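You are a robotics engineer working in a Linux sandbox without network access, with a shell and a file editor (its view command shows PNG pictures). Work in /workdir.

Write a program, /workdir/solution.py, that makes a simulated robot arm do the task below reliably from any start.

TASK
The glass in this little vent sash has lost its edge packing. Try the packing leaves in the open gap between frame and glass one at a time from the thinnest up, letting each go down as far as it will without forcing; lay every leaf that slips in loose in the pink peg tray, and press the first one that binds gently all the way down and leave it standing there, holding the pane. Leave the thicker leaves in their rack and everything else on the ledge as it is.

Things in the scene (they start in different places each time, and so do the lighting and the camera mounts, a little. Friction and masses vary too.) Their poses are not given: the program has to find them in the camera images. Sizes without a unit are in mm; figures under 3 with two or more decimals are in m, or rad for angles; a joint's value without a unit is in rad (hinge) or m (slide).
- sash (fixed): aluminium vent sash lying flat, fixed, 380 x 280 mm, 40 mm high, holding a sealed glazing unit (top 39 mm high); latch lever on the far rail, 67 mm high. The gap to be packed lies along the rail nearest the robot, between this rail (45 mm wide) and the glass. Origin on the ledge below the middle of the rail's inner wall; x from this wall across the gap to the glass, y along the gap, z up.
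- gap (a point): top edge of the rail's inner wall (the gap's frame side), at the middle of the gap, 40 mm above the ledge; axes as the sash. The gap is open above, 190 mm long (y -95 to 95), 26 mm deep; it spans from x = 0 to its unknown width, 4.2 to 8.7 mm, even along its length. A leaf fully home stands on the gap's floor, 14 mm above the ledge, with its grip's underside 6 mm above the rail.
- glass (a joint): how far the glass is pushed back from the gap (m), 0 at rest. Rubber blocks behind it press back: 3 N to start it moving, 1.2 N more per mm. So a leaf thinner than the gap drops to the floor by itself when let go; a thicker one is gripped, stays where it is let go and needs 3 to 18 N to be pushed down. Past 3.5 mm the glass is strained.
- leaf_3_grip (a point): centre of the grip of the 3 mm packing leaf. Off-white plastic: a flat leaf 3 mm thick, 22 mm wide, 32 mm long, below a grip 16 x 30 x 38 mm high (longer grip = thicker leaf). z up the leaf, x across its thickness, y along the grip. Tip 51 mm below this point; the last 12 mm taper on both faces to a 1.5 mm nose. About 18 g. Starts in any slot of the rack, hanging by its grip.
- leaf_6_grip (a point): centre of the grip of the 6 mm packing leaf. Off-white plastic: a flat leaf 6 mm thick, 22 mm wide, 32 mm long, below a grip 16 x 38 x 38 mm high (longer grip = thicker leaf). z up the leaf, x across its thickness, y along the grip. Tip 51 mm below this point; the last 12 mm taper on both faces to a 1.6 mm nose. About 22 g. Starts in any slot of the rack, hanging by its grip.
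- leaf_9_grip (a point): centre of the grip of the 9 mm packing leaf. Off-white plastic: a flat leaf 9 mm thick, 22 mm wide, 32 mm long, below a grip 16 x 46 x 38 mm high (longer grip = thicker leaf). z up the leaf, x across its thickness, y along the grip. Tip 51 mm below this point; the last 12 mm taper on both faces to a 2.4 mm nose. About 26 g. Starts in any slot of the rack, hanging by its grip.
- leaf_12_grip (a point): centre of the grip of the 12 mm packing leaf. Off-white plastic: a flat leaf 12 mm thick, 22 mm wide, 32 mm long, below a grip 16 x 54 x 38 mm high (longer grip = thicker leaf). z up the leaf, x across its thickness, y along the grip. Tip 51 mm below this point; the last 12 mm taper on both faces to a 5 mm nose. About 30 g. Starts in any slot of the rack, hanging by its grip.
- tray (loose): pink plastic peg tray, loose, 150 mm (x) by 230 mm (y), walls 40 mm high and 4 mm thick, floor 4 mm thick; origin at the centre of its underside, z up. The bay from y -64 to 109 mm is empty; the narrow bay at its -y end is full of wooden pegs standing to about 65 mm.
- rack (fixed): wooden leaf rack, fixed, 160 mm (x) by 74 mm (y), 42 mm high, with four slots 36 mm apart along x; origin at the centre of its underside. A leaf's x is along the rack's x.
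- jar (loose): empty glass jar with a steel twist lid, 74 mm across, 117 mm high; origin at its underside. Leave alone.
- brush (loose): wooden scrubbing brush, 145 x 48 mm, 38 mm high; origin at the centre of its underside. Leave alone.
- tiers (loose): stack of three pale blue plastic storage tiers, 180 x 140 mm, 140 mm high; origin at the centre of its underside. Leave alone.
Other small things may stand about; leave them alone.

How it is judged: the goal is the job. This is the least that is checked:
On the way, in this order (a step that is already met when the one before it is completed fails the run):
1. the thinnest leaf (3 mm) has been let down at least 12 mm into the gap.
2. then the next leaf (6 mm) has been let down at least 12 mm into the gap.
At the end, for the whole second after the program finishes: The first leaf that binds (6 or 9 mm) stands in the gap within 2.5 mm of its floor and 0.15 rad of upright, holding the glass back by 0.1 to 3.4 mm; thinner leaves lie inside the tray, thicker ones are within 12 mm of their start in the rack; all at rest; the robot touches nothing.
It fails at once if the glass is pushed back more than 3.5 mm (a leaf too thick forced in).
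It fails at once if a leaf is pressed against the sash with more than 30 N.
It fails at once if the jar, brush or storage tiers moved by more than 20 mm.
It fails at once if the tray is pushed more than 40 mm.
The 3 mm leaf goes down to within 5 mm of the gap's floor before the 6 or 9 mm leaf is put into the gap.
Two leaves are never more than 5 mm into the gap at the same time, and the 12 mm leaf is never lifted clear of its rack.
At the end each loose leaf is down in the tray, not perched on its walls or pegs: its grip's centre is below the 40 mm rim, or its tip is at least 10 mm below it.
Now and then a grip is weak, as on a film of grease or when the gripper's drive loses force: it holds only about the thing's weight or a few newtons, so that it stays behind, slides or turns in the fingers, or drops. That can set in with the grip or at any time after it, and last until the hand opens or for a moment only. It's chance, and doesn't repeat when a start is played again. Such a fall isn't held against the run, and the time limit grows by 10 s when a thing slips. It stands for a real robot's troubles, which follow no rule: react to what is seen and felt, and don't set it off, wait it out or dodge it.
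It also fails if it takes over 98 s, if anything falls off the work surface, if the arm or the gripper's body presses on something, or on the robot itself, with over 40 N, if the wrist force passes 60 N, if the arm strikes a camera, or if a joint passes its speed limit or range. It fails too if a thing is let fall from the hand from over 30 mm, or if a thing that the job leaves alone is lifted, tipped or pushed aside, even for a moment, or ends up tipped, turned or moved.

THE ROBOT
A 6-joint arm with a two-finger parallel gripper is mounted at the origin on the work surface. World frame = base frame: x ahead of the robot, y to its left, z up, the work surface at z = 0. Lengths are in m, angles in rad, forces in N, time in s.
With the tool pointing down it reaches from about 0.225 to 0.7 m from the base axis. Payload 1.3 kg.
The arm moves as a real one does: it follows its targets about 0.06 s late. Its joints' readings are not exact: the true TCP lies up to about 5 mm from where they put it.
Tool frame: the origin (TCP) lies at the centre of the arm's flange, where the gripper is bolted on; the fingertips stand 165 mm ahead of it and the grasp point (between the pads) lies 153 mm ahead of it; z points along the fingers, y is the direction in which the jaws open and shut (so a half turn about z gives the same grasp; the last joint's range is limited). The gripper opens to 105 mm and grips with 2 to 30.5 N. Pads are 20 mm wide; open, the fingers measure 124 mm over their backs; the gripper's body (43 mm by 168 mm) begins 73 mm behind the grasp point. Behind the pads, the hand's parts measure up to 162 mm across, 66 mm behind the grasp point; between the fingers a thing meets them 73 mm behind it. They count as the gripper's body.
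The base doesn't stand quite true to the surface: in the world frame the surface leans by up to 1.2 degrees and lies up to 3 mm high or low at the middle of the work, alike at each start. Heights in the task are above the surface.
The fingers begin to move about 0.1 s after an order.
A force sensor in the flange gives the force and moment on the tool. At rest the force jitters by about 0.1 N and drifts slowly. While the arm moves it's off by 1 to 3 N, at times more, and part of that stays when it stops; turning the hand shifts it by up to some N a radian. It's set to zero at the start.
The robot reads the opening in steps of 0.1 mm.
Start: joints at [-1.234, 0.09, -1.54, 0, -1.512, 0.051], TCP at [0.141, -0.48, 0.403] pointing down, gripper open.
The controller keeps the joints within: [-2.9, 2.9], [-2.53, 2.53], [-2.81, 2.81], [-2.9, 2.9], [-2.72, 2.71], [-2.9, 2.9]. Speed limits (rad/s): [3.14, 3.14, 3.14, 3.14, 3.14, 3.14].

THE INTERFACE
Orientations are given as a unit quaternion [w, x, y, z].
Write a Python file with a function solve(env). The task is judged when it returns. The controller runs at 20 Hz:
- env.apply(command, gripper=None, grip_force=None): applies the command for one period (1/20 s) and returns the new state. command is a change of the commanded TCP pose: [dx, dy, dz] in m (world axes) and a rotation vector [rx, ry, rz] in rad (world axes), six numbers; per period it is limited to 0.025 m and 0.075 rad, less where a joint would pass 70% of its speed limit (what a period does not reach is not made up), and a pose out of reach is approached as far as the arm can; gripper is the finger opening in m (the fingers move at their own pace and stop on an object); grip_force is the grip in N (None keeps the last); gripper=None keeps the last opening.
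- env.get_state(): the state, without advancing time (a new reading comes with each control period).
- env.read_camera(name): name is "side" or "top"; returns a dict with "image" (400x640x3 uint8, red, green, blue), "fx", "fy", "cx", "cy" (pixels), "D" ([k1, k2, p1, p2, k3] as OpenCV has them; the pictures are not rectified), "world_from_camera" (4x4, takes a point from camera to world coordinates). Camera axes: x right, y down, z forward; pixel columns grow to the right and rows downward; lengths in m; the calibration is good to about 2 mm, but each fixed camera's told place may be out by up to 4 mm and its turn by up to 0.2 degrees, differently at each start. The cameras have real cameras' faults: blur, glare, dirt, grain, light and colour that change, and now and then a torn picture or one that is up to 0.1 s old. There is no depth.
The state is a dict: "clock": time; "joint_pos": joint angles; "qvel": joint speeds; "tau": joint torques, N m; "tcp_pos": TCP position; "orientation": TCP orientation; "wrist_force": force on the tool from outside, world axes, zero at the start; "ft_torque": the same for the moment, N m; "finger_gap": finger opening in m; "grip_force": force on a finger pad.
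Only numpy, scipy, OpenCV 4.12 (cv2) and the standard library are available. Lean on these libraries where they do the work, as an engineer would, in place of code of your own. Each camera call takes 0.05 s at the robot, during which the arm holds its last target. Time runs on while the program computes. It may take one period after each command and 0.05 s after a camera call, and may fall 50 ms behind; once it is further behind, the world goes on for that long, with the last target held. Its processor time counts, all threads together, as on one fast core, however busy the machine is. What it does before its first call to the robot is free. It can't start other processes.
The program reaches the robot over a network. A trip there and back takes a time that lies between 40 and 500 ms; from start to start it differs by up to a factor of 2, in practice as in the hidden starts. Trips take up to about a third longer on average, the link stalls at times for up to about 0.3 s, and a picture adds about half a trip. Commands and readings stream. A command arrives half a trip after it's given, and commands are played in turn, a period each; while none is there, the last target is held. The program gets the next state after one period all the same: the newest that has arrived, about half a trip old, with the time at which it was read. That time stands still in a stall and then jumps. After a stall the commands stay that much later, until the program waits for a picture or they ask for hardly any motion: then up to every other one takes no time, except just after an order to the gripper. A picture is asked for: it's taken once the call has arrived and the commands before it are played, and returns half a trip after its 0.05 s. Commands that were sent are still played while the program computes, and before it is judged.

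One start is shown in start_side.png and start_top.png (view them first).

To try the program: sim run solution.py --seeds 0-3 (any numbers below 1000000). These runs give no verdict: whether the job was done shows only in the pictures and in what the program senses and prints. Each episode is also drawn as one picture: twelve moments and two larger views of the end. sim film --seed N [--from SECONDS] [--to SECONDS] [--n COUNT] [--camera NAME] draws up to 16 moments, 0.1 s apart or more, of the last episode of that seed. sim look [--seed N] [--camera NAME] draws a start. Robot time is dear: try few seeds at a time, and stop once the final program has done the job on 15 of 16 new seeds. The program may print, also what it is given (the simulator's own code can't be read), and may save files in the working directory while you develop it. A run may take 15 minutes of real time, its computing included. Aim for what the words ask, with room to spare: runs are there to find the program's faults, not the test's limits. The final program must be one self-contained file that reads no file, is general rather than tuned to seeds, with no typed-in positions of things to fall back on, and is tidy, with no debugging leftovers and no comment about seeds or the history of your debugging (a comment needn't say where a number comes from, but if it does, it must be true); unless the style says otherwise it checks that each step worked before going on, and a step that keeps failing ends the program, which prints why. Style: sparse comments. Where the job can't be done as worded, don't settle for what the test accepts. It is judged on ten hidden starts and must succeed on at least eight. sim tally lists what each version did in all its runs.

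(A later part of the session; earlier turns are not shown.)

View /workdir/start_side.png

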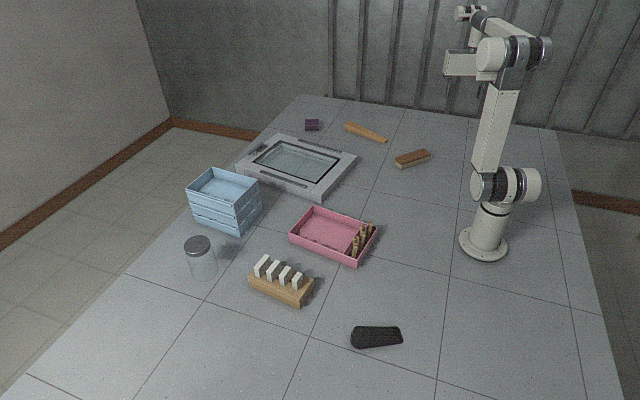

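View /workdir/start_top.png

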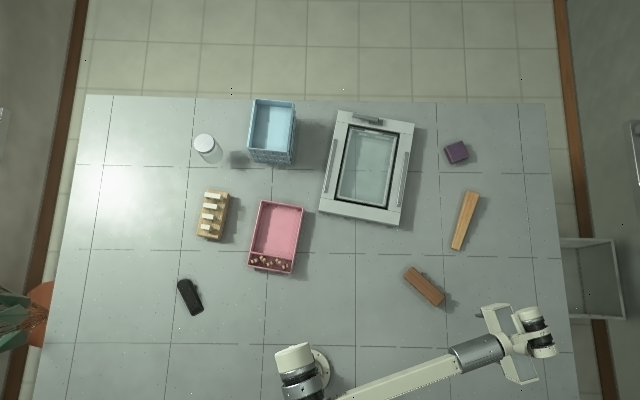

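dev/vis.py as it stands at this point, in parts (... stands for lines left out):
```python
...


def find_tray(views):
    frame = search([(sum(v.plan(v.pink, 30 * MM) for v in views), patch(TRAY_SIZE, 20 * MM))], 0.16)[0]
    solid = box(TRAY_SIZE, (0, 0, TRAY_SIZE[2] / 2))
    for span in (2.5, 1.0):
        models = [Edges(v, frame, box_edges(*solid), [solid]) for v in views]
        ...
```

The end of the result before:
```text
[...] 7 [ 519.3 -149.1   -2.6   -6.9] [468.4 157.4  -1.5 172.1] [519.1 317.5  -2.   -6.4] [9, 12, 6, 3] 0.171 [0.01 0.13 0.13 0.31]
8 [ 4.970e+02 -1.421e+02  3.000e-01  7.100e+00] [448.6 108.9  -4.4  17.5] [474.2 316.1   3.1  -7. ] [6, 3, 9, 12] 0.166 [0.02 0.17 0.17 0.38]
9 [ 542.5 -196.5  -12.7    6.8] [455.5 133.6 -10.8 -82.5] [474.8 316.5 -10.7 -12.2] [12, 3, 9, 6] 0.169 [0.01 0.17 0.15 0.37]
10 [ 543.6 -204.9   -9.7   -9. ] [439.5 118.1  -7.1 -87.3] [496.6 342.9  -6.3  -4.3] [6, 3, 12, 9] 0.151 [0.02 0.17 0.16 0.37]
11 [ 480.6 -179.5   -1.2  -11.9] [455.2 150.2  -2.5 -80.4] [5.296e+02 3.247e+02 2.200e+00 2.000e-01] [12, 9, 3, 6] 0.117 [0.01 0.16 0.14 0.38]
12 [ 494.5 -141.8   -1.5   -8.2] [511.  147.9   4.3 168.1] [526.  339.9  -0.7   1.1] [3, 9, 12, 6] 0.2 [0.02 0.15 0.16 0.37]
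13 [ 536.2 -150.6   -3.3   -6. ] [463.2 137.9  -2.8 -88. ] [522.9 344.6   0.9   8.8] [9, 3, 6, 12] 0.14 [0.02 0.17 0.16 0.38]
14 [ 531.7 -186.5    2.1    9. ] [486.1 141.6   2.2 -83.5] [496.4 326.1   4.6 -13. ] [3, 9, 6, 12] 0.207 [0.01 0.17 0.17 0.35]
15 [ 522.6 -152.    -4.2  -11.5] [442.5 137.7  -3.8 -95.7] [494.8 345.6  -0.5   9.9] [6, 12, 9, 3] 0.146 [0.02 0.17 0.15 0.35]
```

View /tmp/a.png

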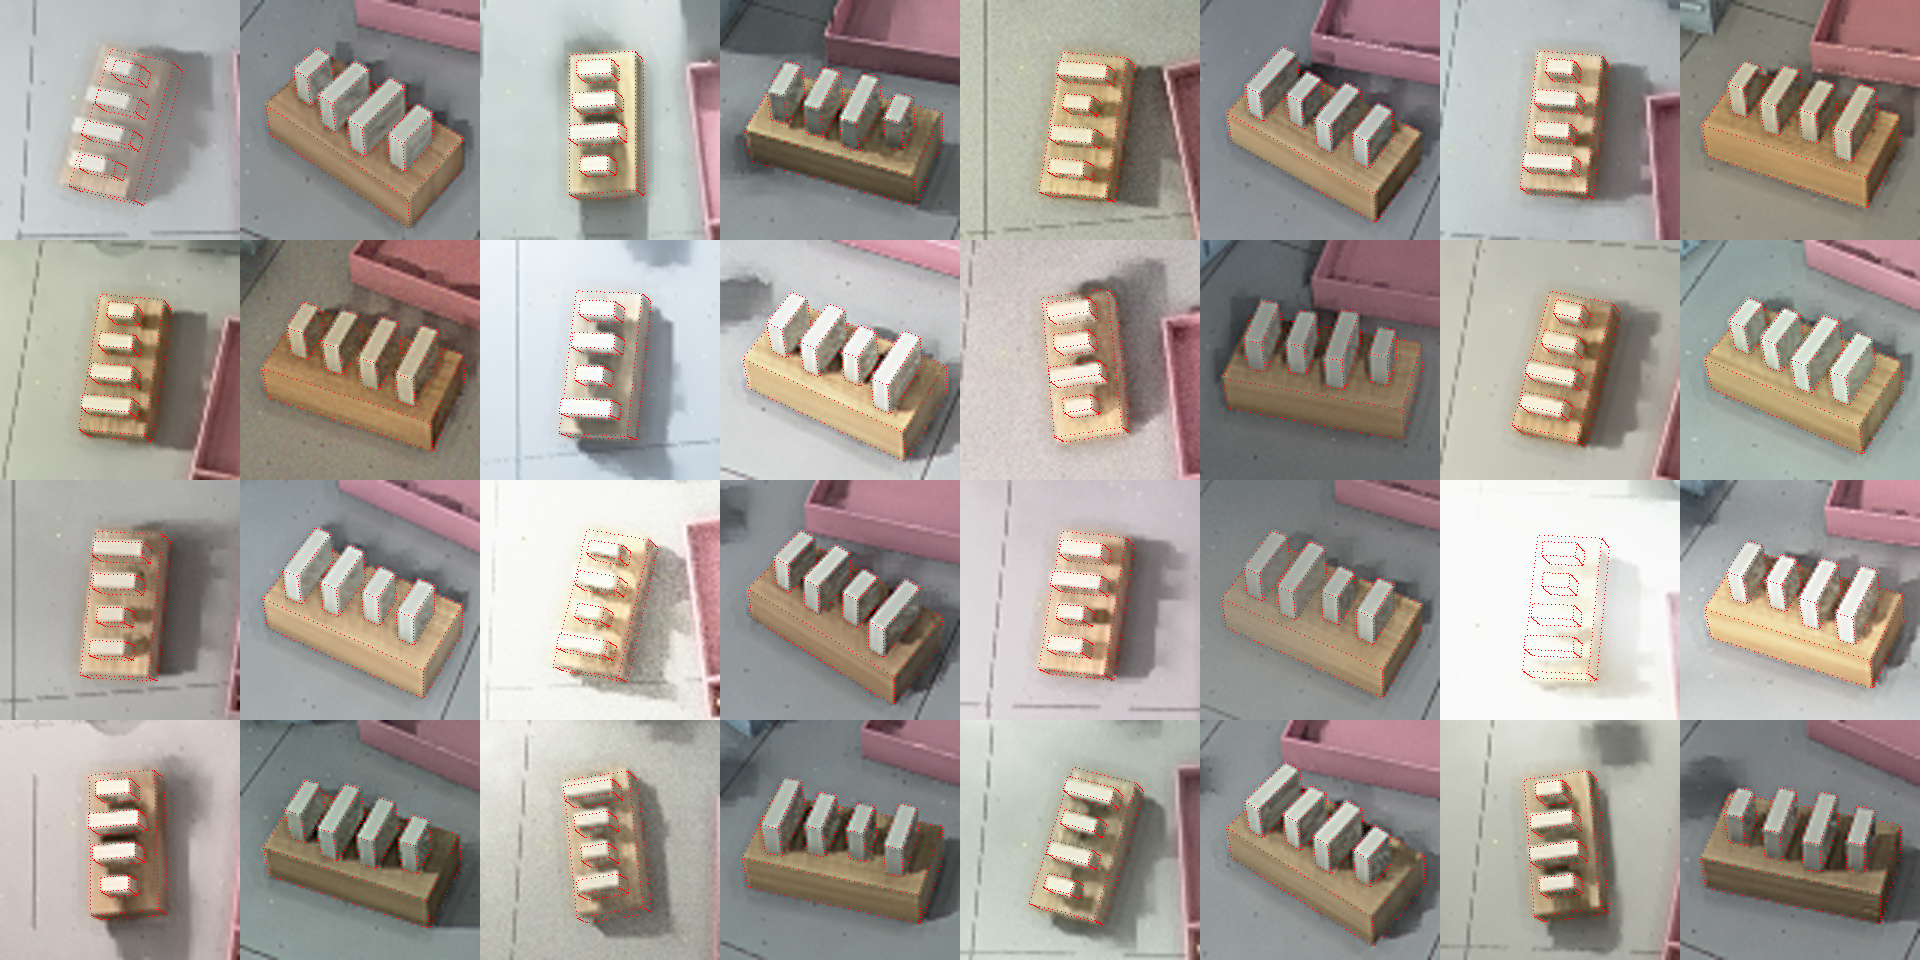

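```bash
cd /workdir/dev; python3 -c "import matplotlib" ; python3 - <<'E'
import re
s=open('vis.py').read()
s=s.replace('''    frame = search([(sum(v.plan(v.pink, 30 * MM) for v in views), patch(TRAY_SIZE, 20 * MM))], 0.16)[0]
''','''    def rim(x, y):
        out = np.maximum(x - TRAY_SIZE[0] / 2, y - TRAY_SIZE[1] / 2)
        return contrast((out < 0) & (out > -12 * MM), (out > 0) & (out < 16 * MM))

    pink = [cv2.morphologyEx(v.plan(v.pink, TRAY_SIZE[2]), cv2.MORPH_CLOSE, np.ones((9, 9))) for v in views]
    frame = search([(sum(pink), rim), (sum(pink), patch(TRAY_SIZE, 20 * MM))], 0.16)[0]
''')
open('vis.py','w').write(s)
E
OMP_NUM_THREADS=1 python3 tv.py | cut -c1-110
cat > rob0.py <<'E'

GRASP_AHEAD, FINGERTIP_AHEAD = 153*MM, 165*MM
DT=0.05
def down(yaw):
    return Rotation.from_euler('z',yaw)*Rotation.from_matrix([[0,-1,0],[-1,0,0],[0,0,-1]])
class Arm:
    def __init__(s,env):
        s.env=env; s.st=env.get_state(); s.log=[]; s.tag=''
        s.rot=Rotation.from_quat(s.st['orientation'],scalar_first=True); s.flange=np.array(s.st['tcp_pos'])
    @property
    def target(s): return s.flange+s.rot.apply([0,0,GRASP_AHEAD])
    @property
    def pos(s): return s.st['tcp_pos']+Rotation.from_quat(s.st['orientation'],scalar_first=True).apply([0,0,GRASP_AHEAD])
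    @property
    def force(s): return np.array(s.st['wrist_force'])
    def step(s,p=None,rot=None,**k):
        p=s.target if p is None else p; rot=s.rot if rot is None else rot
        fl=p-rot.apply([0,0,GRASP_AHEAD])
        s.st=s.env.apply(np.r_[fl-s.flange,(rot*s.rot.inv()).as_rotvec()],**k); s.flange,s.rot=fl,rot
        s.log.append((s.tag,s.st['clock'],s.target,s.pos,s.force,np.array(s.st['ft_torque']),s.st['finger_gap'],s.st['grip_force'],np.array(s.st['joint_pos']),np.array(s.st['tau'])))
    def wait(s,t,**k):
        for i in range(int(round(t/DT))): s.step(**(k if i==0 else {}))
    def move(s,p,rot=None,v=0.3):
        p0,r0=s.target,s.rot; rot=r0 if rot is None else rot; rv=(rot*r0.inv()).as_rotvec()
        d=np.linalg.norm(p-p0)
        n=int(np.ceil(max(1.57*d/v,1.57*np.linalg.norm(rv)/1.1,np.sqrt(5*d/1.5),0.1)/DT))
        for i in range(1,n+1):
            a=(1-np.cos(np.pi*i/n))/2; s.step(p0+a*(p-p0),Rotation.from_rotvec(a*rv)*r0)
    def guard(s,d,dist,v,lim):
        f0=s.force
        for i in range(int(dist/v/DT)):
            s.step(s.target+d*v*DT)
            if -(s.force-f0)@d>lim: return True
        return False
E
cat > e1b.py <<'E'
import pickle
def solve(env):
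    V=[View([env.read_camera(c) for _ in range(3)]) for c in ('top','side')]
    sash=find_sash(V); rack,slots=find_rack(V)
    a=Arm(env); shots={}
    def snap(n): shots[n]=[env.read_camera(c) for c in ('top','side')]
    try:
        g=rack.world([slots[3],0,0]); g[2]=0.065
        a.tag='go'; a.wait(.05,gripper=0.026,grip_force=4)
        a.move(g+0.06*UP,down(rack.yaw),0.4); a.wait(.6); snap('above')
        a.tag='desc'; print('hit',a.guard(-UP,0.06,0.03,5)); a.wait(.6); snap('at')
        a.tag='close'; a.wait(1.2,gripper=0.0,grip_force=4); a.wait(.6,grip_force=20)
        a.tag='lift'; a.move(a.target+0.085*UP,v=0.1); a.wait(.5); snap('lift')
        p=sash.world([-0.012,0,0]); p[2]=0.04+0.055
        a.tag='carry'; a.move(np.r_[p[:2],0.15],down(sash.yaw)); a.move(p+0.012*UP); a.wait(.8)
        a.tag='touch'; print('hit',a.guard(-UP,0.025,0.008,3)); a.wait(1.); z=a.pos[2]; print('z',z); snap('touch')
        a.tag='slide'
        f0=a.force
        for i in range(100): a.step(a.target+sash.x*0.0002)
        a.wait(.5)
        a.tag='up'; a.move(a.target+0.01*UP); a.wait(.8)
    finally:
        pickle.dump((a.log,shots,sash.params,rack.params),open('dev/data/e1.pkl','wb'))
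E
cat vis.py rob0.py e1b.py > e1.py; cd ..; sim run dev/e1.py --seeds 1
cat > dev/pl.py <<'E'
import pickle,sys,numpy as np
np.set_printoptions(suppress=True,linewidth=200,precision=2,floatmode='fixed')
log,shots,sash,rack=pickle.load(open(sys.argv[1],'rb'))[:4]
from vis import Frame
S=Frame(*sash[:2],0,sash[3]);R=Frame(*rack[:2],0,rack[3])
tags=sys.argv[3:]; st=int(sys.argv[2])
for i,(tag,t,c,p,f,m,g,gf,q,tau) in enumerate(log):
    if i%st or (tags and not any(tag.startswith(x) for x in tags)): continue
    F=S if p[1]<0.1 else R
    print(f'{tag:7s}{t:6.2f}',F.local(c)*1e3,(p-c)@F.axes*1e3,f@F.axes,m@F.axes,f'{g*1e3:.1f} {gf:.1f}')
E
cd dev; python3 pl.py data/e1.pkl 2
```

```text
0 [ 523.  -198.    -8.5  -12.2] [469.9 124.5  -3.1 -84.4] [504.4 336.2 -10.4 -14. ] [6, 12, 9, 3] 0.177 [0.05 
1 [ 506.8 -135.8    2.9   11.2] [460.4 117.   -0.  -82.9] [499.1 301.6   7.2   1.3] [3, 12, 9, 6] 0.138 [0.03 
2 [ 501.2 -196.    -6.   -10.3] [450.1 144.2  -5.3 -81.3] [493.  330.1  -3.1 -10. ] [6, 9, 3, 12] 0.199 [0.02 
3 [ 4.815e+02 -2.028e+02 -4.000e-01  2.000e+00] [452.4 108.6  -2.  -79.3] [ 5.146e+02  2.984e+02 -3.000e-01  5
4 [ 540.4 -180.1   -7.6  -10.9] [471.9 142.4  -8.  -95.9] [522.3 321.4  -3.8  -0.7] [12, 9, 6, 3] 0.181 [0.01 
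5 [ 531.1 -155.7   -2.9   -5.5] [475.5 108.5  -2.4 -91.8] [ 4.733e+02  3.444e+02  4.000e-01 -7.700e+00] [12, 3
6 [ 512.1 -193.5   -1.    -3.2] [468.8 119.8  -2.9 -80.3] [5.108e+02 3.012e+02 4.000e-01 9.800e+00] [3, 12, 6,
7 [ 519.3 -149.1   -2.6   -6.9] [463.6 115.7  -4.4 -97.8] [519.1 317.5  -2.   -6.4] [9, 12, 6, 3] 0.171 [0.01 
8 [ 4.970e+02 -1.421e+02  3.000e-01  7.100e+00] [ 4.452e+02  1.086e+02 -4.000e-01 -1.002e+02] [474.2 316.1   3
9 [ 542.5 -196.5  -12.7    6.8] [455.5 133.7 -10.7 -82.5] [474.8 316.5 -10.7 -12.2] [12, 3, 9, 6] 0.169 [0.02 
10 [ 543.6 -204.9   -9.7   -9. ] [439.3 118.1  -7.  -87.4] [496.6 342.9  -6.3  -4.3] [6, 3, 12, 9] 0.151 [0.02
11 [ 480.6 -179.5   -1.2  -11.9] [460.5 119.7   1.8 -80.1] [5.296e+02 3.247e+02 2.200e+00 2.000e-01] [12, 9, 3
12 [ 494.5 -141.8   -1.5   -8.2] [483.4 135.2  -3.5 -97.5] [526.  339.9  -0.7   1.1] [3, 9, 12, 6] 0.2 [0.01 0
13 [ 536.2 -150.6   -3.3   -6. ] [463.2 137.9  -2.7 -88. ] [522.9 344.6   0.9   8.8] [9, 3, 6, 12] 0.14 [0.01 
14 [ 531.7 -186.5    2.1    9. ] [486.  141.6   2.2 -83.6] [496.4 326.1   4.6 -13. ] [3, 9, 6, 12] 0.207 [0.02
15 [ 522.6 -152.    -4.2  -11.5] [442.2 137.3  -3.3 -96.3] [494.8 345.6  -0.5   9.9] [6, 12, 9, 3] 0.146 [0.02
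seed 1: ran (28.6 s, 0.56 s of it while the program computed)
  peaks (forces smoothed over 0.04 s; joint_speed as a share of its limit): {'wrist_N': 19.68, 'joint_speed': 0.45}
  printed:
    hit False
    hit True
    z 0.09389758578449289
seed 1 drawn, picture: /workdir/pics/film_17_1.png
1 run
go       1.93 [-425.34 -266.65  248.91] [ 0.00 -0.00 -0.00] [-0.16 -0.10  0.05] [-0.01 -0.00  0.00] 105.1 0.0
go       2.02 [-424.35 -265.10  248.64] [-0.98 -1.55  0.26] [0.03 0.23 0.21] [0.01 0.00 0.00] 105.1 0.0
go       2.12 [-421.40 -260.46  247.82] [-3.93 -6.20  1.07] [ 0.10 -0.12  0.12] [-0.00  0.00 -0.02] 103.4 0.0
go       2.23 [-416.52 -252.76  246.47] [ -8.36 -13.03   3.12] [0.98 0.24 0.17] [-0.01  0.03 -0.01] 85.8 0.0
go       2.33 [-409.74 -242.08  244.60] [-12.17 -19.20   4.55] [-0.13 -0.31  0.23] [-0.02  0.01 -0.01] 63.6 0.0
go       2.42 [-401.12 -228.52  242.22] [-15.56 -24.67   5.41] [-0.31 -0.74  0.09] [ 0.00  0.01 -0.01] 40.9 0.0
go       2.53 [-390.75 -212.18  239.36] [-18.21 -28.98   6.14] [-0.39  0.67  0.19] [0.01 0.01 0.00] 27.6 0.0
go       2.62 [-378.71 -193.21  236.03] [-22.18 -35.29   7.25] [-0.09  0.40  1.01] [-0.02  0.02 -0.01] 26.2 0.0
go       2.73 [-365.11 -171.79  232.28] [-25.35 -40.26   8.11] [-0.39 -1.65  0.41] [ 0.00 -0.01  0.00] 26.0 0.0
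go       2.83 [-350.07 -148.09  228.12] [-28.30 -44.89   8.90] [-0.36 -0.55  0.74] [-0.01  0.00 -0.01] 26.0 0.0
go       2.92 [-333.71 -122.34  223.60] [-31.02 -49.13   9.65] [-0.98 -0.26  0.57] [-0.01  0.00  0.00] 26.0 0.0
go       3.02 [-316.19  -94.74  218.77] [-33.47 -52.94  10.32] [-0.02 -1.26  0.17] [-0.02 -0.00 -0.00] 26.0 0.0
go       3.13 [-297.66  -65.55  213.65] [-34.11 -54.24  10.53] [-1.41 -0.03  1.13] [-0.02  0.01 -0.01] 26.0 0.0
go       3.23 [-278.28  -35.02  208.30] [-37.15 -59.73  11.47] [ 1.08 -0.23 -1.14] [-0.02  0.02  0.00] 26.0 0.0
go       3.33 [-258.22   -3.42  202.76] [-38.61 -62.07  11.94] [-0.68  0.43 -0.77] [0.01 0.01 0.00] 26.0 0.0
go       3.42 [-237.66   28.97  197.08] [-39.72 -63.87  12.32] [1.28 0.10 0.30] [ 0.01  0.00 -0.02] 26.0 0.0
go       3.52 [-216.77   61.86  191.31] [-40.48 -65.09  12.65] [-2.65  0.32 -0.61] [-0.00  0.00 -0.01] 26.0 0.0
go       3.62 [-195.75   94.98  185.50] [-41.34 -65.38  12.89] [-0.15 -0.72 -1.91] [ 0.00  0.00 -0.00] 26.0 0.0
go       3.72 [-174.77  128.02  179.71] [-43.19 -68.31  13.53] [-0.43 -0.30 -0.04] [-0.00 -0.00 -0.01] 26.0 0.0
go       3.83 [-154.02  160.70  173.98] [-39.24 -62.37  14.23] [-0.86 -0.10 -0.22] [-0.01  0.02 -0.01] 26.0 0.0
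go       3.91 [-133.69  192.73  168.36] [-44.89 -69.29  14.54] [-2.53  0.32 -0.79] [ 0.02  0.01 -0.00] 26.0 0.0
go       4.02 [-113.95  223.83  162.91] [-43.24 -64.78  12.65] [-1.20  0.38 -0.98] [-0.00  0.02 -0.01] 26.0 0.0
go       4.12 [-94.97 253.72 157.67] [-40.31 -60.17  12.08] [-1.24 -0.79  0.14] [ 0.00  0.01 -0.03] 26.0 0.0
go       4.23 [-76.92 282.14 152.69] [-37.11 -55.13  11.44] [-0.29 -1.26 -0.77] [ 0.01 -0.00 -0.02] 26.0 0.0
go       4.33 [-59.97 308.85 148.00] [-36.80 -54.70  11.52] [-0.75 -0.47  0.04] [ 0.01  0.00 -0.03] 26.0 0.0
go       4.42 [-102.15 -116.52  143.66] [-25.16 -56.41  11.07] [-0.71 -1.91  1.38] [-0.01  0.02 -0.01] 26.0 0.0
go       4.53 [-91.93 -91.80 139.70] [-22.35 -49.76  10.16] [-0.02 -0.22  0.58] [-0.00  0.01  0.00] 26.0 0.0
go       4.62 [-82.79 -69.67 136.16] [-21.24 -47.32   9.91] [ 1.09 -0.72  0.26] [ 0.01  0.00 -0.02] 26.0 0.0
go       4.73 [-74.79 -50.32 133.06] [-18.22 -40.14   8.90] [-0.05 -0.43  1.08] [ 0.00  0.00 -0.02] 26.0 0.0
go       4.82 [-68.02 -33.94 130.44] [-17.36 -38.19   8.66] [-0.89 -0.34 -0.39] [ 0.00 -0.01 -0.02] 26.0 0.0
go       4.93 [-62.53 -20.65 128.31] [-13.52 -29.06   7.29] [-1.29 -0.53  0.01] [ 0.01  0.01 -0.01] 26.0 0.0
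go       5.03 [-58.37 -10.58 126.69] [-11.02 -23.11   6.37] [-1.35 -0.85  0.76] [-0.02  0.01 -0.01] 26.0 0.0
go       5.12 [-55.58  -3.82 125.61] [ -9.17 -18.83   5.71] [-0.73 -0.41  0.25] [-0.00  0.00 -0.01] 26.0 0.0
go       5.23 [-54.18  -0.43 125.07] [ -5.19 -10.37   4.32] [-0.66  0.92 -0.24] [ 0.02  0.01 -0.02] 26.0 0.0
go       5.33 [-54.00  -0.00 125.00] [-2.24 -4.52  2.98] [-1.49 -0.39  0.56] [ 0.02  0.01 -0.02] 26.0 0.0
go       5.42 [-54.00  -0.00 125.00] [-0.57 -1.16  1.85] [-0.93 -0.70 -0.29] [ 0.01  0.00 -0.02] 26.0 0.0
go       5.53 [-54.00  -0.00 125.00] [-0.26 -0.76  1.40] [-0.85 -0.70  0.51] [ 0.01  0.02 -0.01] 26.0 0.0
go       5.63 [-54.00  -0.00 125.00] [-0.23 -0.75  1.39] [-0.84 -0.52  0.25] [-0.01  0.00 -0.02] 26.0 0.0
go       5.72 [-54.00  -0.00 125.00] [-0.14 -0.69  1.40] [-1.24 -0.58  0.14] [-0.00  0.01 -0.01] 26.0 0.0
go       5.82 [-54.00  -0.00 125.00] [-0.06 -0.64  1.36] [-1.15 -0.72  0.11] [ 0.00  0.03 -0.02] 26.0 0.0
desc     6.42 [-54.00  -0.00 123.50] [ 0.03 -0.59  2.79] [-1.35 -0.76  0.25] [-0.01  0.01 -0.03] 26.0 0.0
desc     6.51 [-54.00  -0.00 120.50] [ 0.04 -0.59  5.78] [-1.16 -0.71  0.44] [-0.00 -0.00 -0.01] 26.0 0.0
desc     6.62 [-54.00  -0.00 117.50] [ 0.67 -0.12  7.65] [-1.10 -0.32  0.13] [-0.00 -0.00 -0.02] 26.0 0.0
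desc     6.72 [-54.00  -0.00 114.50] [1.57 0.51 8.53] [-1.39 -1.01  0.54] [-0.01  0.00 -0.01] 26.0 0.0
desc     6.82 [-54.00  -0.00 111.50] [1.15 0.22 7.81] [-0.72  0.19 -0.56] [-0.01  0.01 -0.01] 26.0 0.0
desc     6.91 [-54.00  -0.00 108.50] [ 0.65 -0.14  7.26] [-1.14 -0.38 -0.02] [ 0.01  0.01 -0.01] 26.0 0.0
desc     6.98 [-54.00  -0.00 105.50] [ 0.41 -0.30  7.66] [-0.63 -0.33  0.28] [-0.01  0.02 -0.02] 26.0 0.0
desc     7.08 [-54.00  -0.00 102.50] [ 0.23 -0.44  7.41] [-0.99 -0.47  0.69] [-0.01  0.01 -0.01] 26.0 0.0
desc     7.21 [-54.00  -0.00  99.50] [ 0.13 -0.51  6.51] [-1.29 -0.63  0.24] [-0.02  0.01 -0.03] 26.0 0.0
desc     7.32 [-54.00  -0.00  96.50] [ 0.08 -0.55  6.19] [-1.18 -0.70  0.84] [-0.02  0.02 -0.02] 26.0 0.0
desc     7.42 [-54.00  -0.00  93.50] [ 0.04 -0.57  6.14] [-1.30 -0.48  0.21] [-0.00  0.00 -0.01] 26.0 0.0
desc     7.49 [-54.00  -0.00  90.50] [ 0.07 -0.60  6.88] [-0.93 -0.22  0.70] [-0.00  0.01 -0.01] 26.0 0.0
desc     7.60 [-54.00  -0.00  87.50] [ 0.06 -0.59  6.62] [-0.68 -0.06  0.18] [-0.01  0.02 -0.01] 26.0 0.0
desc     7.72 [-54.00  -0.00  84.50] [ 0.04 -0.60  6.11] [-0.57 -0.25  0.99] [-0.00 -0.00 -0.02] 26.0 0.0
desc     7.80 [-54.00  -0.00  81.50] [ 0.04 -0.60  6.61] [-1.04 -0.38  1.27] [-0.00  0.00 -0.01] 26.0 0.0
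desc     7.91 [-54.00  -0.00  78.50] [ 0.08 -0.58  7.13] [-0.82 -0.56  0.49] [-0.01  0.01 -0.01] 26.0 0.0
desc     8.01 [-54.00  -0.00  75.50] [ 0.10 -0.56  7.21] [-0.88 -0.05  0.73] [-0.01  0.00 -0.00] 26.0 0.0
desc     8.11 [-54.00  -0.00  72.50] [ 0.04 -0.60  7.11] [-0.72 -0.22  0.54] [-0.00  0.01 -0.00] 26.0 0.0
desc     8.21 [-54.00  -0.00  69.50] [ 0.04 -0.61  7.10] [-0.89  0.36 -0.18] [ 0.00  0.01 -0.02] 26.0 0.0
desc     8.32 [-54.00  -0.00  66.50] [ 0.04 -0.61  6.85] [-1.22 -0.69  0.30] [-0.01  0.01 -0.00] 26.0 0.0
desc     8.42 [-54.00  -0.00  65.00] [ 0.04 -0.60  5.36] [-0.81 -0.08  0.74] [-0.00  0.01 -0.03] 26.0 0.0
desc     8.51 [-54.00  -0.00  65.00] [ 0.04 -0.59  2.61] [-0.81 -0.42  0.54] [ 0.00  0.00 -0.01] 26.0 0.0
desc     8.61 [-54.00  -0.00  65.00] [-0.24 -0.80  0.76] [-0.94 -0.08  0.29] [-0.00  0.01 -0.03] 26.0 0.0
desc     8.71 [-54.00  -0.00  65.00] [-0.20 -0.76  0.78] [-0.94 -0.52  0.33] [-0.01  0.02 -0.01] 26.0 0.0
desc     8.79 [-54.00  -0.00  65.00] [-0.17 -0.77  0.81] [-0.89  0.08  0.43] [-0.02  0.01 -0.01] 26.0 0.0
desc     8.92 [-54.00  -0.00  65.00] [-0.19 -0.78  0.78] [-1.32 -0.12  0.31] [-0.01  0.02 -0.01] 26.0 0.0
close    9.48 [-54.00  -0.00  65.00] [-0.18 -0.76  0.80] [-1.01 -0.09  0.65] [-0.02  0.01 -0.02] 26.0 0.0
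close    9.60 [-54.00  -0.00  65.00] [-0.19 -0.75  0.79] [-0.84 -0.29  0.55] [-0.00  0.01 -0.02] 26.0 0.0
close    9.69 [-54.00  -0.00  65.00] [-0.19 -0.77  0.79] [-0.86 -0.14  0.42] [ 0.00  0.01 -0.02] 23.4 0.0
close    9.80 [-54.00  -0.00  65.00] [-0.18 -0.76  0.80] [-1.36 -0.37  0.84] [ 0.01  0.01 -0.02] 16.0 4.0
close    9.88 [-54.00  -0.00  65.00] [-0.18 -0.76  0.80] [-1.17 -0.11  0.83] [-0.01  0.00 -0.01] 16.0 4.0
close    9.99 [-54.00  -0.00  65.00] [-0.18 -0.76  0.80] [-1.51 -0.40  0.62] [-0.01  0.02 -0.03] 16.0 4.0
close   10.09 [-54.00  -0.00  65.00] [-0.18 -0.77  0.79] [-1.12 -0.19  0.73] [-0.01  0.01 -0.00] 16.0 4.0
close   10.19 [-54.00  -0.00  65.00] [-0.17 -0.76  0.82] [-1.17 -0.11  0.52] [-0.01  0.00 -0.02] 16.0 4.0
close   10.28 [-54.00  -0.00  65.00] [-0.19 -0.75  0.80] [-1.07 -0.32  0.50] [-0.02  0.00 -0.02] 16.0 4.0
close   10.39 [-54.00  -0.00  65.00] [-0.18 -0.76  0.80] [-1.32 -0.31  0.48] [-0.01  0.01 -0.01] 16.0 4.0
close   10.50 [-54.00  -0.00  65.00] [-0.18 -0.75  0.80] [-1.38 -0.37  0.76] [ 0.00  0.02 -0.01] 16.0 4.0
close   10.58 [-54.00  -0.00  65.00] [-0.18 -0.75  0.80] [-1.10 -0.53  0.75] [-0.02  0.01 -0.01] 16.0 4.0
close   10.69 [-54.00  -0.00  65.00] [-0.18 -0.76  0.80] [-1.14 -0.36  0.65] [-0.01  0.01 -0.02] 16.0 4.0
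close   10.78 [-54.00  -0.00  65.00] [-0.18 -0.76  0.81] [-1.15 -0.05  0.49] [-0.02  0.02 -0.00] 16.0 4.0
close   10.90 [-54.00  -0.00  65.00] [-0.19 -0.76  0.80] [-1.11 -0.41  0.87] [-0.01  0.01 -0.02] 15.9 20.0
close   11.00 [-54.00  -0.00  65.00] [-0.18 -0.76  0.81] [-1.24 -0.60  0.65] [-0.01  0.02 -0.03] 15.9 20.0
close   11.09 [-54.00  -0.00  65.00] [-0.18 -0.76  0.80] [-1.20 -0.53  0.65] [-0.03  0.01 -0.03] 15.9 20.0
close   11.20 [-54.00  -0.00  65.00] [-0.17 -0.77  0.80] [-0.98 -0.40  0.70] [-0.02  0.01 -0.02] 15.9 20.0
lift    11.28 [-54.00  -0.00  65.29] [-0.18 -0.74  0.52] [-1.00 -0.52  0.83] [-0.02  0.01 -0.03] 15.9 20.0
lift    11.39 [-54.00  -0.00  67.56] [-0.18 -0.75 -1.76] [-0.92 -0.32  0.68] [-0.02  0.01 -0.02] 15.9 20.0
lift    11.49 [-54.00  -0.00  71.99] [-0.19 -0.76 -6.19] [-1.15 -0.37  0.61] [-0.01  0.02 -0.02] 15.9 20.0
lift    11.60 [-54.00  -0.00  78.33] [ -1.32  -1.57 -12.21] [-1.30  0.06 -0.53] [0.01 0.01 0.01] 15.9 20.0
lift    11.69 [-54.00  -0.00  86.25] [ -1.44  -1.63 -16.12] [-1.25  0.28 -1.55] [ 0.15  0.01 -0.02] 15.9 20.0
lift    11.78 [-54.00  -0.00  95.31] [ -0.99  -1.34 -18.18] [-0.41 -0.36 -0.96] [ 0.01  0.02 -0.02] 15.9 20.0
lift    11.90 [-54.00  -0.00 105.03] [ -0.39  -0.91 -17.28] [-1.02  0.21  0.37] [ 0.01  0.00 -0.02] 15.9 20.0
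lift    11.99 [-54.00  -0.00 114.88] [ -0.14  -0.75 -18.16] [-0.10 -1.22 -0.87] [ 0.02  0.00 -0.01] 15.9 20.0
lift    12.07 [-54.00  -0.00 124.33] [ -0.03  -0.67 -20.06] [-0.35 -0.31 -0.88] [-0.00 -0.01 -0.01] 15.9 20.0
lift    12.19 [-54.00  -0.00 132.88] [  0.08  -0.60 -16.04] [-1.37  0.51  0.17] [ 0.00 -0.01 -0.01] 15.9 20.0
lift    12.29 [-54.00  -0.00 140.06] [  0.14  -0.57 -13.70] [-0.44 -0.35  0.13] [-0.00  0.01 -0.01] 15.9 20.0
lift    12.39 [-54.00  -0.00 145.48] [  0.16  -0.55 -10.59] [-0.21 -0.79 -0.55] [ 0.01  0.01 -0.01] 15.9 20.0
lift    12.47 [-54.00  -0.00 148.85] [ 0.17 -0.56 -7.95] [-1.05 -0.14 -0.36] [ 0.00 -0.01 -0.01] 15.9 20.0
lift    12.60 [-54.00  -0.00 150.00] [ 0.17 -0.55 -2.39] [-0.96  0.12  0.07] [ 0.01  0.01 -0.00] 15.9 20.0
lift    12.69 [-54.00  -0.00 150.00] [ 0.16 -0.54  0.47] [-1.16  0.09  0.27] [ 0.00  0.00 -0.00] 15.9 20.0
lift    12.80 [-54.00  -0.00 150.00] [ 0.11 -0.59  1.47] [-0.97 -0.12 -0.28] [ 0.02 -0.01 -0.02] 15.9 20.0
lift    12.88 [-54.00  -0.00 150.00] [ 0.10 -0.61  1.47] [-0.93  0.08 -0.49] [-0.00  0.00 -0.00] 15.9 20.0
lift    13.00 [-54.00  -0.00 150.00] [ 0.09 -0.61  1.45] [-0.88 -0.40 -0.42] [ 0.02  0.02 -0.01] 15.9 20.0
lift    13.09 [-54.00  -0.00 150.00] [ 0.09 -0.60  1.46] [-0.73  0.04 -0.62] [ 0.00 -0.01 -0.01] 15.9 20.0
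carry   13.67 [-53.82  -1.96 150.00] [-0.10  1.35  1.45] [-0.79 -0.18 -0.24] [-0.00 -0.02 -0.02] 15.9 20.0
carry   13.77 [-53.27  -7.81 150.00] [-0.59  7.10  1.46] [-0.72  0.06 -0.67] [ 0.02  0.02 -0.00] 15.9 20.0
carry   13.87 [-52.36 -17.44 150.00] [-0.41 14.69  2.71] [-0.39  0.69 -0.69] [ 0.04 -0.00 -0.03] 15.9 20.0
carry   13.97 [-51.12 -30.68 150.00] [-0.97 20.88  2.90] [-1.18  1.08 -0.13] [ 0.02  0.02 -0.02] 15.9 20.0
carry   14.07 [-49.55 -47.29 150.00] [-1.91 26.23  2.17] [-1.24 -0.33  0.10] [ 0.03  0.02 -0.02] 15.9 20.0
carry   14.14 [-47.70 -66.98 150.00] [-3.01 35.19  1.81] [-0.71  0.58  0.21] [ 0.01  0.00 -0.01] 15.9 20.0
carry   14.23 [-45.60 -89.40 150.00] [-3.80 42.20  1.66] [-1.46  0.04  1.30] [ 0.03  0.03 -0.01] 15.9 20.0
carry   14.36 [ -43.27 -114.15  150.00] [-3.79 42.04  1.72] [-1.65  0.39  0.07] [ 0.01  0.00 -0.01] 15.9 20.0
carry   14.47 [ -40.77 -140.78  150.00] [-3.98 43.73  1.74] [-0.88  2.28 -0.59] [0.02 0.02 0.01] 15.9 20.0
carry   14.56 [ -38.13 -168.82  150.00] [-4.46 48.62  1.77] [-0.93  1.57 -0.79] [ 0.01  0.01 -0.01] 15.9 20.0
carry   14.65 [ -35.41 -197.76  150.00] [-4.89 52.92  1.82] [-0.44 -0.41 -0.20] [ 0.00  0.01 -0.01] 15.9 20.0
carry   14.73 [ -32.65 -227.10  150.00] [-5.47 58.86  1.86] [-1.60  0.43  0.05] [0.01 0.01 0.01] 15.9 20.0
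carry   14.85 [  2.72 183.43 150.00] [ 4.41 54.32  1.92] [-0.54  0.54  1.37] [-0.00  0.00 -0.01] 15.9 20.0
carry   14.97 [  0.43 154.83 150.00] [ 3.94 48.61  2.01] [-0.87 -0.40  0.48] [ 0.01 -0.00 -0.01] 15.9 20.0
carry   15.06 [ -1.77 127.41 150.00] [ 3.77 49.30  2.03] [0.46 0.94 0.24] [ 0.00 -0.01 -0.01] 15.9 20.0
carry   15.15 [ -3.84 101.63 150.00] [ 2.32 49.13  2.11] [-1.09 -0.57 -0.75] [-0.01  0.02 -0.00] 15.9 20.0
carry   15.24 [ -5.74  77.97 150.00] [ 1.84 47.85  2.68] [-0.11  0.22 -0.64] [ 0.00  0.01 -0.00] 15.9 20.0
carry   15.37 [ -7.44  56.84 150.00] [ 1.22 37.24  3.00] [-0.00 -2.43  0.19] [-0.13  0.03  0.01] 15.9 20.0
carry   15.44 [ -8.90  38.63 150.00] [ 1.55 39.63  3.01] [-0.26 -0.14  0.78] [ 0.02  0.01 -0.00] 15.9 20.0
carry   15.53 [-10.10  23.65 150.00] [ 1.32 35.19  3.07] [-0.51  0.89 -0.21] [-0.01  0.02  0.00] 15.9 20.0
carry   15.67 [-11.02  12.17 150.00] [ 0.29 22.44  3.09] [-0.78  0.54 -0.62] [-0.03 -0.00  0.01] 15.9 20.0
carry   15.77 [-11.65   4.41 150.00] [ 0.10 18.11  2.91] [ 0.09  1.32 -1.68] [ 0.03  0.01 -0.01] 15.9 20.0
carry   15.86 [-11.96   0.49 150.00] [ 0.11 11.54  2.52] [-1.13  0.27 -0.09] [-0.01  0.02 -0.02] 15.9 20.0
carry   15.96 [-12.00   0.00 148.36] [-0.10  3.96  3.56] [-0.45  0.04  0.33] [-0.01  0.01 -0.01] 15.9 20.0
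carry   16.07 [-12.00   0.00 136.73] [-0.22 -0.26 14.71] [-0.66 -0.01 -0.41] [-0.02  0.00 -0.00] 15.9 20.0
carry   16.14 [-12.00   0.00 120.27] [-0.22 -0.66 30.53] [-1.15  0.45 -0.34] [0.04 0.06 0.00] 15.9 20.0
carry   16.25 [-12.00   0.00 108.64] [ 2.58 -1.91 35.19] [-0.38  0.61  0.43] [-0.00 -0.01 -0.03] 15.9 20.0
carry   16.36 [-12.00   0.00 107.00] [ 1.62 -1.47 18.03] [-0.60  0.64 -0.22] [0.00 0.01 0.00] 15.9 20.0
carry   16.45 [-12.00   0.00 107.00] [ 0.49 -0.96  4.96] [ 0.42  0.42 -0.98] [-0.01 -0.02 -0.00] 15.9 20.0
carry   16.55 [-12.00   0.00 107.00] [-0.04 -0.73  0.91] [-0.61  0.60 -0.13] [-0.00  0.01 -0.00] 15.9 20.0
carry   16.64 [-12.00   0.00 107.00] [ 0.13 -0.82  0.97] [0.22 0.21 0.48] [-0.01 -0.00 -0.01] 15.9 20.0
carry   16.75 [-12.00   0.00 107.00] [ 0.16 -0.83  0.94] [-0.67  0.42  0.65] [ 0.00 -0.01 -0.00] 15.9 20.0
carry   16.87 [-12.00   0.00 107.00] [ 0.16 -0.85  0.95] [-0.17  0.09  0.25] [-0.01 -0.00  0.00] 15.9 20.0
carry   16.97 [-12.00   0.00 107.00] [ 0.14 -0.89  0.95] [-0.36 -0.01  0.29] [-0.01  0.01 -0.00] 15.9 20.0
carry   17.06 [-12.00   0.00 107.00] [ 0.14 -0.90  0.95] [-0.61 -0.07  0.55] [-0.01 -0.00 -0.01] 15.9 20.0
touch   17.16 [-12.00   0.00 106.60] [-0.01 -0.83  1.14] [-0.32  0.37  0.53] [-0.00  0.02 -0.00] 15.9 20.0
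touch   17.27 [-12.00   0.00 105.80] [-0.15 -0.79  1.80] [-0.30  0.31  0.19] [-0.01  0.00 -0.00] 15.9 20.0
touch   17.37 [-12.00   0.00 105.00] [-0.09 -0.81  2.40] [ 0.06  0.00 -0.22] [ 0.00 -0.00 -0.00] 15.9 20.0
touch   17.47 [-12.00   0.00 104.20] [-0.06 -0.82  2.78] [-0.06  0.30  0.22] [0.00 0.00 0.00] 15.9 20.0
touch   17.52 [-12.00   0.00 103.40] [-0.03 -0.83  3.38] [0.06 0.04 0.06] [0.00 0.02 0.01] 15.9 20.0
touch   17.65 [-12.00   0.00 102.60] [ 0.09 -0.88  3.70] [-0.41  0.09  0.01] [-0.01  0.00 -0.01] 15.9 20.0
touch   17.75 [-12.00   0.00 101.80] [ 0.17 -0.97  4.15] [0.05 0.28 0.33] [ 0.01  0.02 -0.02] 15.9 20.0
touch   17.84 [-12.00   0.00 101.00] [ 0.26 -1.00  4.63] [-0.06  0.85  0.32] [0.01 0.01 0.00] 15.9 20.0
touch   17.96 [-12.00   0.00 100.20] [ 0.25 -1.01  4.37] [-0.28  0.54 -0.36] [ 0.01  0.01 -0.01] 15.9 20.0
touch   18.06 [-12.00   0.00  99.40] [ 0.10 -0.94  3.76] [0.24 0.29 0.14] [-0.00  0.02  0.00] 15.9 20.0
touch   18.13 [-12.00   0.00  98.60] [ 0.01 -0.89  3.61] [-0.11  0.11  0.34] [0.01 0.01 0.00] 15.9 20.0
touch   18.25 [-12.00   0.00  97.80] [-0.03 -0.87  3.20] [ 0.19 -0.48  0.67] [-0.00  0.01  0.00] 15.9 20.0
touch   18.35 [-12.00   0.00  97.00] [-0.06 -0.86  3.08] [ 0.03 -0.27  0.53] [-0.01  0.02 -0.02] 15.9 20.0
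touch   18.47 [-12.00   0.00  96.20] [ 0.01 -0.71  2.89] [-0.50 -0.23  0.69] [-0.01  0.00 -0.00] 15.9 20.0
touch   18.56 [-12.00   0.00  95.40] [ 0.03 -0.66  2.93] [-0.59 -0.31 -0.04] [0.00 0.02 0.00] 15.9 20.0
touch   18.66 [-12.00   0.00  94.60] [ 0.03 -0.64  2.92] [ 0.00 -0.18  0.28] [-0.00  0.01 -0.01] 15.9 20.0
touch   18.73 [-12.00   0.00  93.80] [ 0.04 -0.63  3.12] [-0.08 -0.70  0.09] [-0.01 -0.01  0.01] 15.9 20.0
touch   18.87 [-12.00   0.00  93.00] [ 0.03 -0.64  2.84] [ 0.06 -0.40  0.51] [-0.02  0.01 -0.00] 15.9 20.0
touch   18.95 [-12.00   0.00  92.20] [ 0.03 -0.65  2.98] [ 0.22 -0.43 -0.07] [-0.01  0.01 -0.01] 15.9 20.0
touch   19.06 [-12.00   0.00  91.40] [ 0.02 -0.63  2.90] [-0.25 -0.35 -0.05] [-0.01  0.00 -0.00] 15.9 20.0
touch   19.17 [-12.00   0.00  90.60] [ 0.15 -0.69  3.51] [-1.81  0.14  3.46] [ 0.17  0.34 -0.02] 15.9 20.0
touch   19.26 [-12.00   0.00  90.60] [ 0.24 -0.74  3.40] [-3.05  0.74  6.33] [0.31 0.65 0.01] 15.9 20.0
touch   19.36 [-12.00   0.00  90.60] [ 0.32 -0.78  3.31] [-3.88  1.79  8.21] [ 0.43  0.88 -0.01] 15.9 20.0
touch   19.46 [-12.00   0.00  90.60] [ 0.33 -0.79  3.30] [-3.61  1.68  8.28] [0.43 0.90 0.00] 15.9 20.0
touch   19.56 [-12.00   0.00  90.60] [ 0.33 -0.79  3.31] [-3.89  1.63  8.27] [ 0.43  0.91 -0.01] 15.9 20.0
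touch   19.67 [-12.00   0.00  90.60] [ 0.32 -0.78  3.30] [-3.86  1.68  8.25] [ 0.44  0.89 -0.00] 15.9 20.0
touch   19.76 [-12.00   0.00  90.60] [ 0.32 -0.78  3.29] [-3.77  1.77  8.23] [ 0.44  0.89 -0.03] 15.9 20.0
touch   19.86 [-12.00   0.00  90.60] [ 0.33 -0.78  3.30] [-3.70  1.67  8.38] [ 0.43  0.89 -0.03] 15.9 20.0
touch   19.95 [-12.00   0.00  90.60] [ 0.34 -0.79  3.31] [-3.89  1.78  8.34] [ 0.43  0.92 -0.01] 15.9 20.0
touch   20.05 [-12.00   0.00  90.60] [ 0.32 -0.78  3.30] [-3.96  1.76  8.30] [ 0.44  0.89 -0.02] 15.9 20.0
touch   20.17 [-12.00   0.00  90.60] [ 0.33 -0.78  3.30] [-3.95  1.75  7.98] [ 0.43  0.90 -0.02] 15.9 20.0
slide   20.75 [-11.60  -0.00  90.60] [-0.07 -0.78  3.31] [-3.83  1.43  8.13] [0.43 0.89 0.01] 15.9 20.0
slide   20.85 [-11.20  -0.00  90.60] [-0.47 -0.78  3.30] [-3.95  1.60  8.22] [ 0.43  0.91 -0.02] 15.9 20.0
slide   20.96 [-10.80  -0.00  90.60] [-0.80 -0.77  3.22] [-4.43  1.80 10.77] [ 0.41  1.03 -0.00] 15.9 20.0
slide   21.05 [-10.40  -0.00  90.60] [-1.16 -0.73  3.16] [-4.64  1.60 12.23] [ 0.41  1.07 -0.02] 15.9 20.0
slide   21.15 [-10.00  -0.00  90.60] [-1.50 -0.73  3.10] [-5.44  1.67 13.00] [ 0.44  1.23 -0.03] 15.9 20.0
slide   21.25 [-9.60 -0.00 90.60] [-1.75 -0.74  3.05] [-6.20  2.00 14.14] [ 0.50  1.52 -0.02] 15.9 20.0
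slide   21.35 [-9.20 -0.00 90.60] [-2.04 -0.75  3.02] [-7.33  2.51 14.75] [ 0.54  1.66 -0.04] 15.9 20.1
slide   21.46 [-8.80 -0.00 90.60] [-2.29 -0.76  3.02] [-8.22  2.82 15.67] [ 0.57  1.85 -0.03] 15.9 20.1
slide   21.55 [-8.40 -0.00 90.60] [-2.58 -0.77  2.99] [-8.45  3.07 16.11] [ 0.59  1.96 -0.05] 15.9 20.1
slide   21.65 [-8.00 -0.00 90.60] [-0.74 -1.18  3.19] [-1.99  0.89  9.55] [ 0.09  0.33 -0.03] 15.9 20.0
slide   21.76 [-7.60 -0.00 90.60] [-0.78 -1.23  3.12] [-4.58  1.55 11.92] [ 0.22  0.90 -0.02] 15.9 20.0
slide   21.86 [-7.20 -0.00 90.60] [-1.08 -1.23  3.08] [-5.11  1.72 12.44] [ 0.22  1.04 -0.05] 15.9 20.0
slide   21.96 [-6.80 -0.00 90.60] [-1.34 -1.24  3.08] [-5.96  1.33 12.54] [ 0.23  1.20 -0.05] 15.9 20.0
slide   22.03 [-6.40 -0.00 90.60] [-1.65 -1.24  3.05] [-6.36  1.60 12.62] [ 0.23  1.32 -0.06] 15.9 20.0
slide   22.12 [-6.00 -0.00 90.60] [-1.93 -1.26  3.03] [-7.02  1.56 13.28] [ 0.27  1.46 -0.05] 15.9 20.1
slide   22.26 [-5.60 -0.00 90.60] [-2.16 -1.28  3.00] [-7.38  1.85 14.03] [ 0.29  1.65 -0.05] 15.9 20.1
slide   22.35 [-5.20 -0.00 90.60] [-2.41 -1.29  2.99] [-8.22  1.56 14.94] [ 0.32  1.80 -0.04] 15.9 20.1
slide   22.45 [-4.80 -0.00 90.60] [-2.68 -1.30  2.96] [-8.87  1.77 14.91] [ 0.34  1.94 -0.07] 15.9 20.2
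slide   22.56 [-4.40 -0.00 90.60] [-2.90 -1.33  2.95] [-9.34  1.62 15.99] [ 0.34  2.09 -0.06] 16.0 20.2
slide   22.62 [-4.00 -0.00 90.60] [-3.21 -1.32  2.93] [-10.38   2.04  16.11] [ 0.35  2.18 -0.07] 16.0 20.3
slide   22.76 [-3.60 -0.00 90.60] [-3.40 -1.34  2.91] [-10.57   2.00  16.73] [ 0.38  2.37 -0.08] 16.0 20.3
slide   22.86 [-3.20 -0.00 90.60] [-1.77 -1.73  3.01] [4.43 0.64 6.73] [ 0.06 -0.61  0.00] 15.9 19.9
slide   22.94 [-2.80 -0.00 90.60] [-0.21 -1.97  3.18] [-0.45 -0.66  7.94] [-0.36  0.08 -0.01] 15.9 20.0
slide   23.04 [-2.40 -0.00 90.60] [-0.38 -2.01  3.08] [-2.73 -0.28  9.36] [-0.26  0.46 -0.03] 15.9 20.0
slide   23.15 [-2.00 -0.00 90.60] [-0.66 -2.02  3.06] [-3.72 -0.25 10.31] [-0.22  0.64 -0.03] 15.9 20.0
slide   23.26 [-1.60 -0.00 90.60] [-0.93 -2.04  3.04] [-3.66 -0.24 10.50] [-0.21  0.80 -0.03] 15.9 20.0
slide   23.34 [-1.20 -0.00 90.60] [-1.22 -2.03  3.00] [-4.97 -0.12 11.07] [-0.19  0.93 -0.05] 15.9 20.0
slide   23.46 [-0.80 -0.00 90.60] [-1.47 -2.06  2.99] [-5.31  0.10 11.59] [-0.15  1.12 -0.03] 15.9 20.0
slide   23.56 [-0.40 -0.00 90.60] [-1.73 -2.04  2.96] [-5.99  0.27 12.07] [-0.12  1.27 -0.05] 15.9 20.1
slide   23.66 [-0.00 -0.00 90.60] [-1.99 -2.07  2.94] [-6.56 -0.27 12.50] [-0.11  1.42 -0.04] 16.0 20.1
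slide   23.75 [ 0.40 -0.00 90.60] [-2.26 -2.07  2.93] [-7.02  0.34 12.93] [-0.09  1.56 -0.04] 16.0 20.1
slide   23.85 [ 0.80 -0.00 90.60] [-2.50 -2.10  2.91] [-7.47 -0.15 13.52] [-0.07  1.70 -0.05] 16.0 20.1
slide   23.95 [ 1.20 -0.00 90.60] [-2.76 -2.10  2.88] [-7.94  0.75 13.76] [-0.05  1.84 -0.05] 16.0 20.2
slide   24.03 [ 1.60 -0.00 90.60] [-3.02 -2.11  2.88] [-8.36  0.31 14.04] [-0.02  1.95 -0.06] 16.0 20.2
slide   24.14 [ 2.00 -0.00 90.60] [-3.25 -2.12  2.85] [-9.46  0.76 14.29] [-0.00  2.10 -0.07] 16.0 20.3
slide   24.26 [ 2.40 -0.00 90.60] [-3.47 -2.14  2.82] [-10.16   0.62  15.19] [ 0.01  2.26 -0.06] 16.0 20.4
slide   24.35 [ 2.80 -0.00 90.60] [-3.71 -2.15  2.80] [-10.86   0.44  16.03] [ 0.02  2.37 -0.08] 16.1 20.4
slide   24.46 [ 3.20 -0.00 90.60] [-3.91 -2.17  2.79] [-11.53   0.83  15.94] [ 0.03  2.51 -0.08] 16.1 20.5
slide   24.55 [ 3.60 -0.00 90.60] [-4.15 -2.18  2.77] [-11.50   0.92  15.94] [ 0.06  2.62 -0.08] 16.1 20.6
slide   24.65 [ 4.00 -0.00 90.60] [-1.03 -1.61  2.01] [2.05 0.68 0.81] [-0.05 -0.52  0.00] 15.9 19.9
slide   24.76 [ 4.40 -0.00 90.60] [-1.12 -0.53  0.32] [1.99 0.19 1.16] [-0.04 -0.44  0.01] 15.9 19.9
slide   24.84 [ 4.80 -0.00 90.60] [-1.40 -0.30 -0.23] [ 1.03 -0.32  1.43] [-0.06 -0.37 -0.00] 15.9 19.9
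slide   24.95 [ 5.20 -0.00 90.60] [-1.67 -0.33 -0.22] [ 0.66 -0.24  0.56] [-0.03 -0.19  0.00] 15.9 19.9
slide   25.04 [ 5.60 -0.00 90.60] [-1.95 -0.28 -0.24] [-0.07 -0.29  0.42] [-0.05 -0.04  0.01] 15.9 19.9
slide   25.16 [ 6.00 -0.00 90.60] [-1.86 -0.32 -0.11] [ 0.03 -0.01  0.03] [-0.02  0.01 -0.00] 15.9 19.9
slide   25.26 [ 6.40 -0.00 90.60] [-1.42 -0.45  0.43] [-0.14  0.12  0.19] [ 0.00  0.02 -0.01] 15.9 19.9
slide   25.36 [ 6.80 -0.00 90.60] [-1.09 -0.55  0.83] [-0.21  0.42 -0.44] [ 0.02 -0.00 -0.01] 15.9 19.9
slide   25.46 [ 7.20 -0.00 90.60] [-0.93 -0.59  1.05] [-0.48 -0.05 -0.25] [ 0.01  0.01 -0.01] 15.9 19.9
slide   25.56 [ 7.60 -0.00 90.60] [-0.83 -0.62  1.15] [-0.25 -0.03 -0.55] [-0.00  0.01  0.01] 15.9 19.9
slide   25.66 [ 8.00 -0.00 90.60] [-0.78 -0.63  1.22] [-0.45  0.02 -0.35] [ 0.02  0.01 -0.00] 15.9 19.9
slide   25.75 [ 8.00 -0.00 90.60] [-0.61 -0.62  1.16] [-0.76  0.14  0.04] [-0.02  0.18 -0.00] 15.9 19.9
slide   25.85 [ 8.00 -0.00 90.60] [-0.48 -0.62  1.13] [-1.30  0.38  0.62] [ 0.01  0.37 -0.01] 15.9 20.0
slide   25.96 [ 8.00 -0.00 90.60] [-0.46 -0.64  1.14] [-1.96  0.38  0.57] [ 0.02  0.40 -0.01] 15.9 20.0
slide   26.05 [ 8.00 -0.00 90.60] [-0.46 -0.64  1.13] [-1.66  0.30  0.84] [ 0.01  0.39 -0.01] 15.9 20.0
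slide   26.16 [ 8.00 -0.00 90.60] [-0.47 -0.65  1.14] [-1.77  0.14  0.69] [0.01 0.39 0.01] 15.9 20.0
up      26.23 [ 8.00 -0.00 95.60] [-0.45 -0.62 -3.87] [-1.70 -0.26  0.70] [-0.02  0.42 -0.00] 15.9 20.0
up      26.35 [  8.00  -0.00 100.60] [-0.38 -0.60 -8.82] [-2.37 -0.25  0.02] [-0.05  0.54 -0.00] 15.9 20.0
up      26.44 [  8.00  -0.00 100.60] [-0.44 -0.29 -7.04] [-0.30  0.11 -1.11] [ 0.01  0.01 -0.00] 15.9 19.9
up      26.56 [  8.00  -0.00 100.60] [ 0.69 -0.55 -0.90] [-0.62 -0.02 -0.58] [ 0.00 -0.01 -0.00] 15.9 19.9
up      26.65 [  8.00  -0.00 100.60] [ 0.74 -0.57  0.17] [-0.27 -0.05  0.10] [ 0.02  0.01 -0.00] 15.9 19.9
up      26.76 [  8.00  -0.00 100.60] [ 0.83 -0.60  0.86] [-0.31 -0.12 -0.33] [0.01 0.01 0.00] 15.9 19.9
up      26.80 [  8.00  -0.00 100.60] [ 0.85 -0.62  1.12] [-0.59 -0.37 -0.04] [0.01 0.00 0.01] 15.9 19.9
up      26.95 [  8.00  -0.00 100.60] [ 0.94 -0.66  1.77] [-0.12  0.14 -0.51] [ 0.00  0.01 -0.00] 15.9 19.9
up      27.05 [  8.00  -0.00 100.60] [ 0.97 -0.67  1.98] [-0.30  0.20 -0.29] [ 0.00 -0.00 -0.00] 15.9 19.9
up      27.15 [  8.00  -0.00 100.60] [ 0.99 -0.68  2.10] [-0.33 -0.28 -0.67] [ 0.00  0.01 -0.01] 15.9 19.9
Traceback (most recent call last):
  File "<string>", line 1, in <module>
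    import matplotlib
ModuleNotFoundError: No module named 'matplotlib'
```

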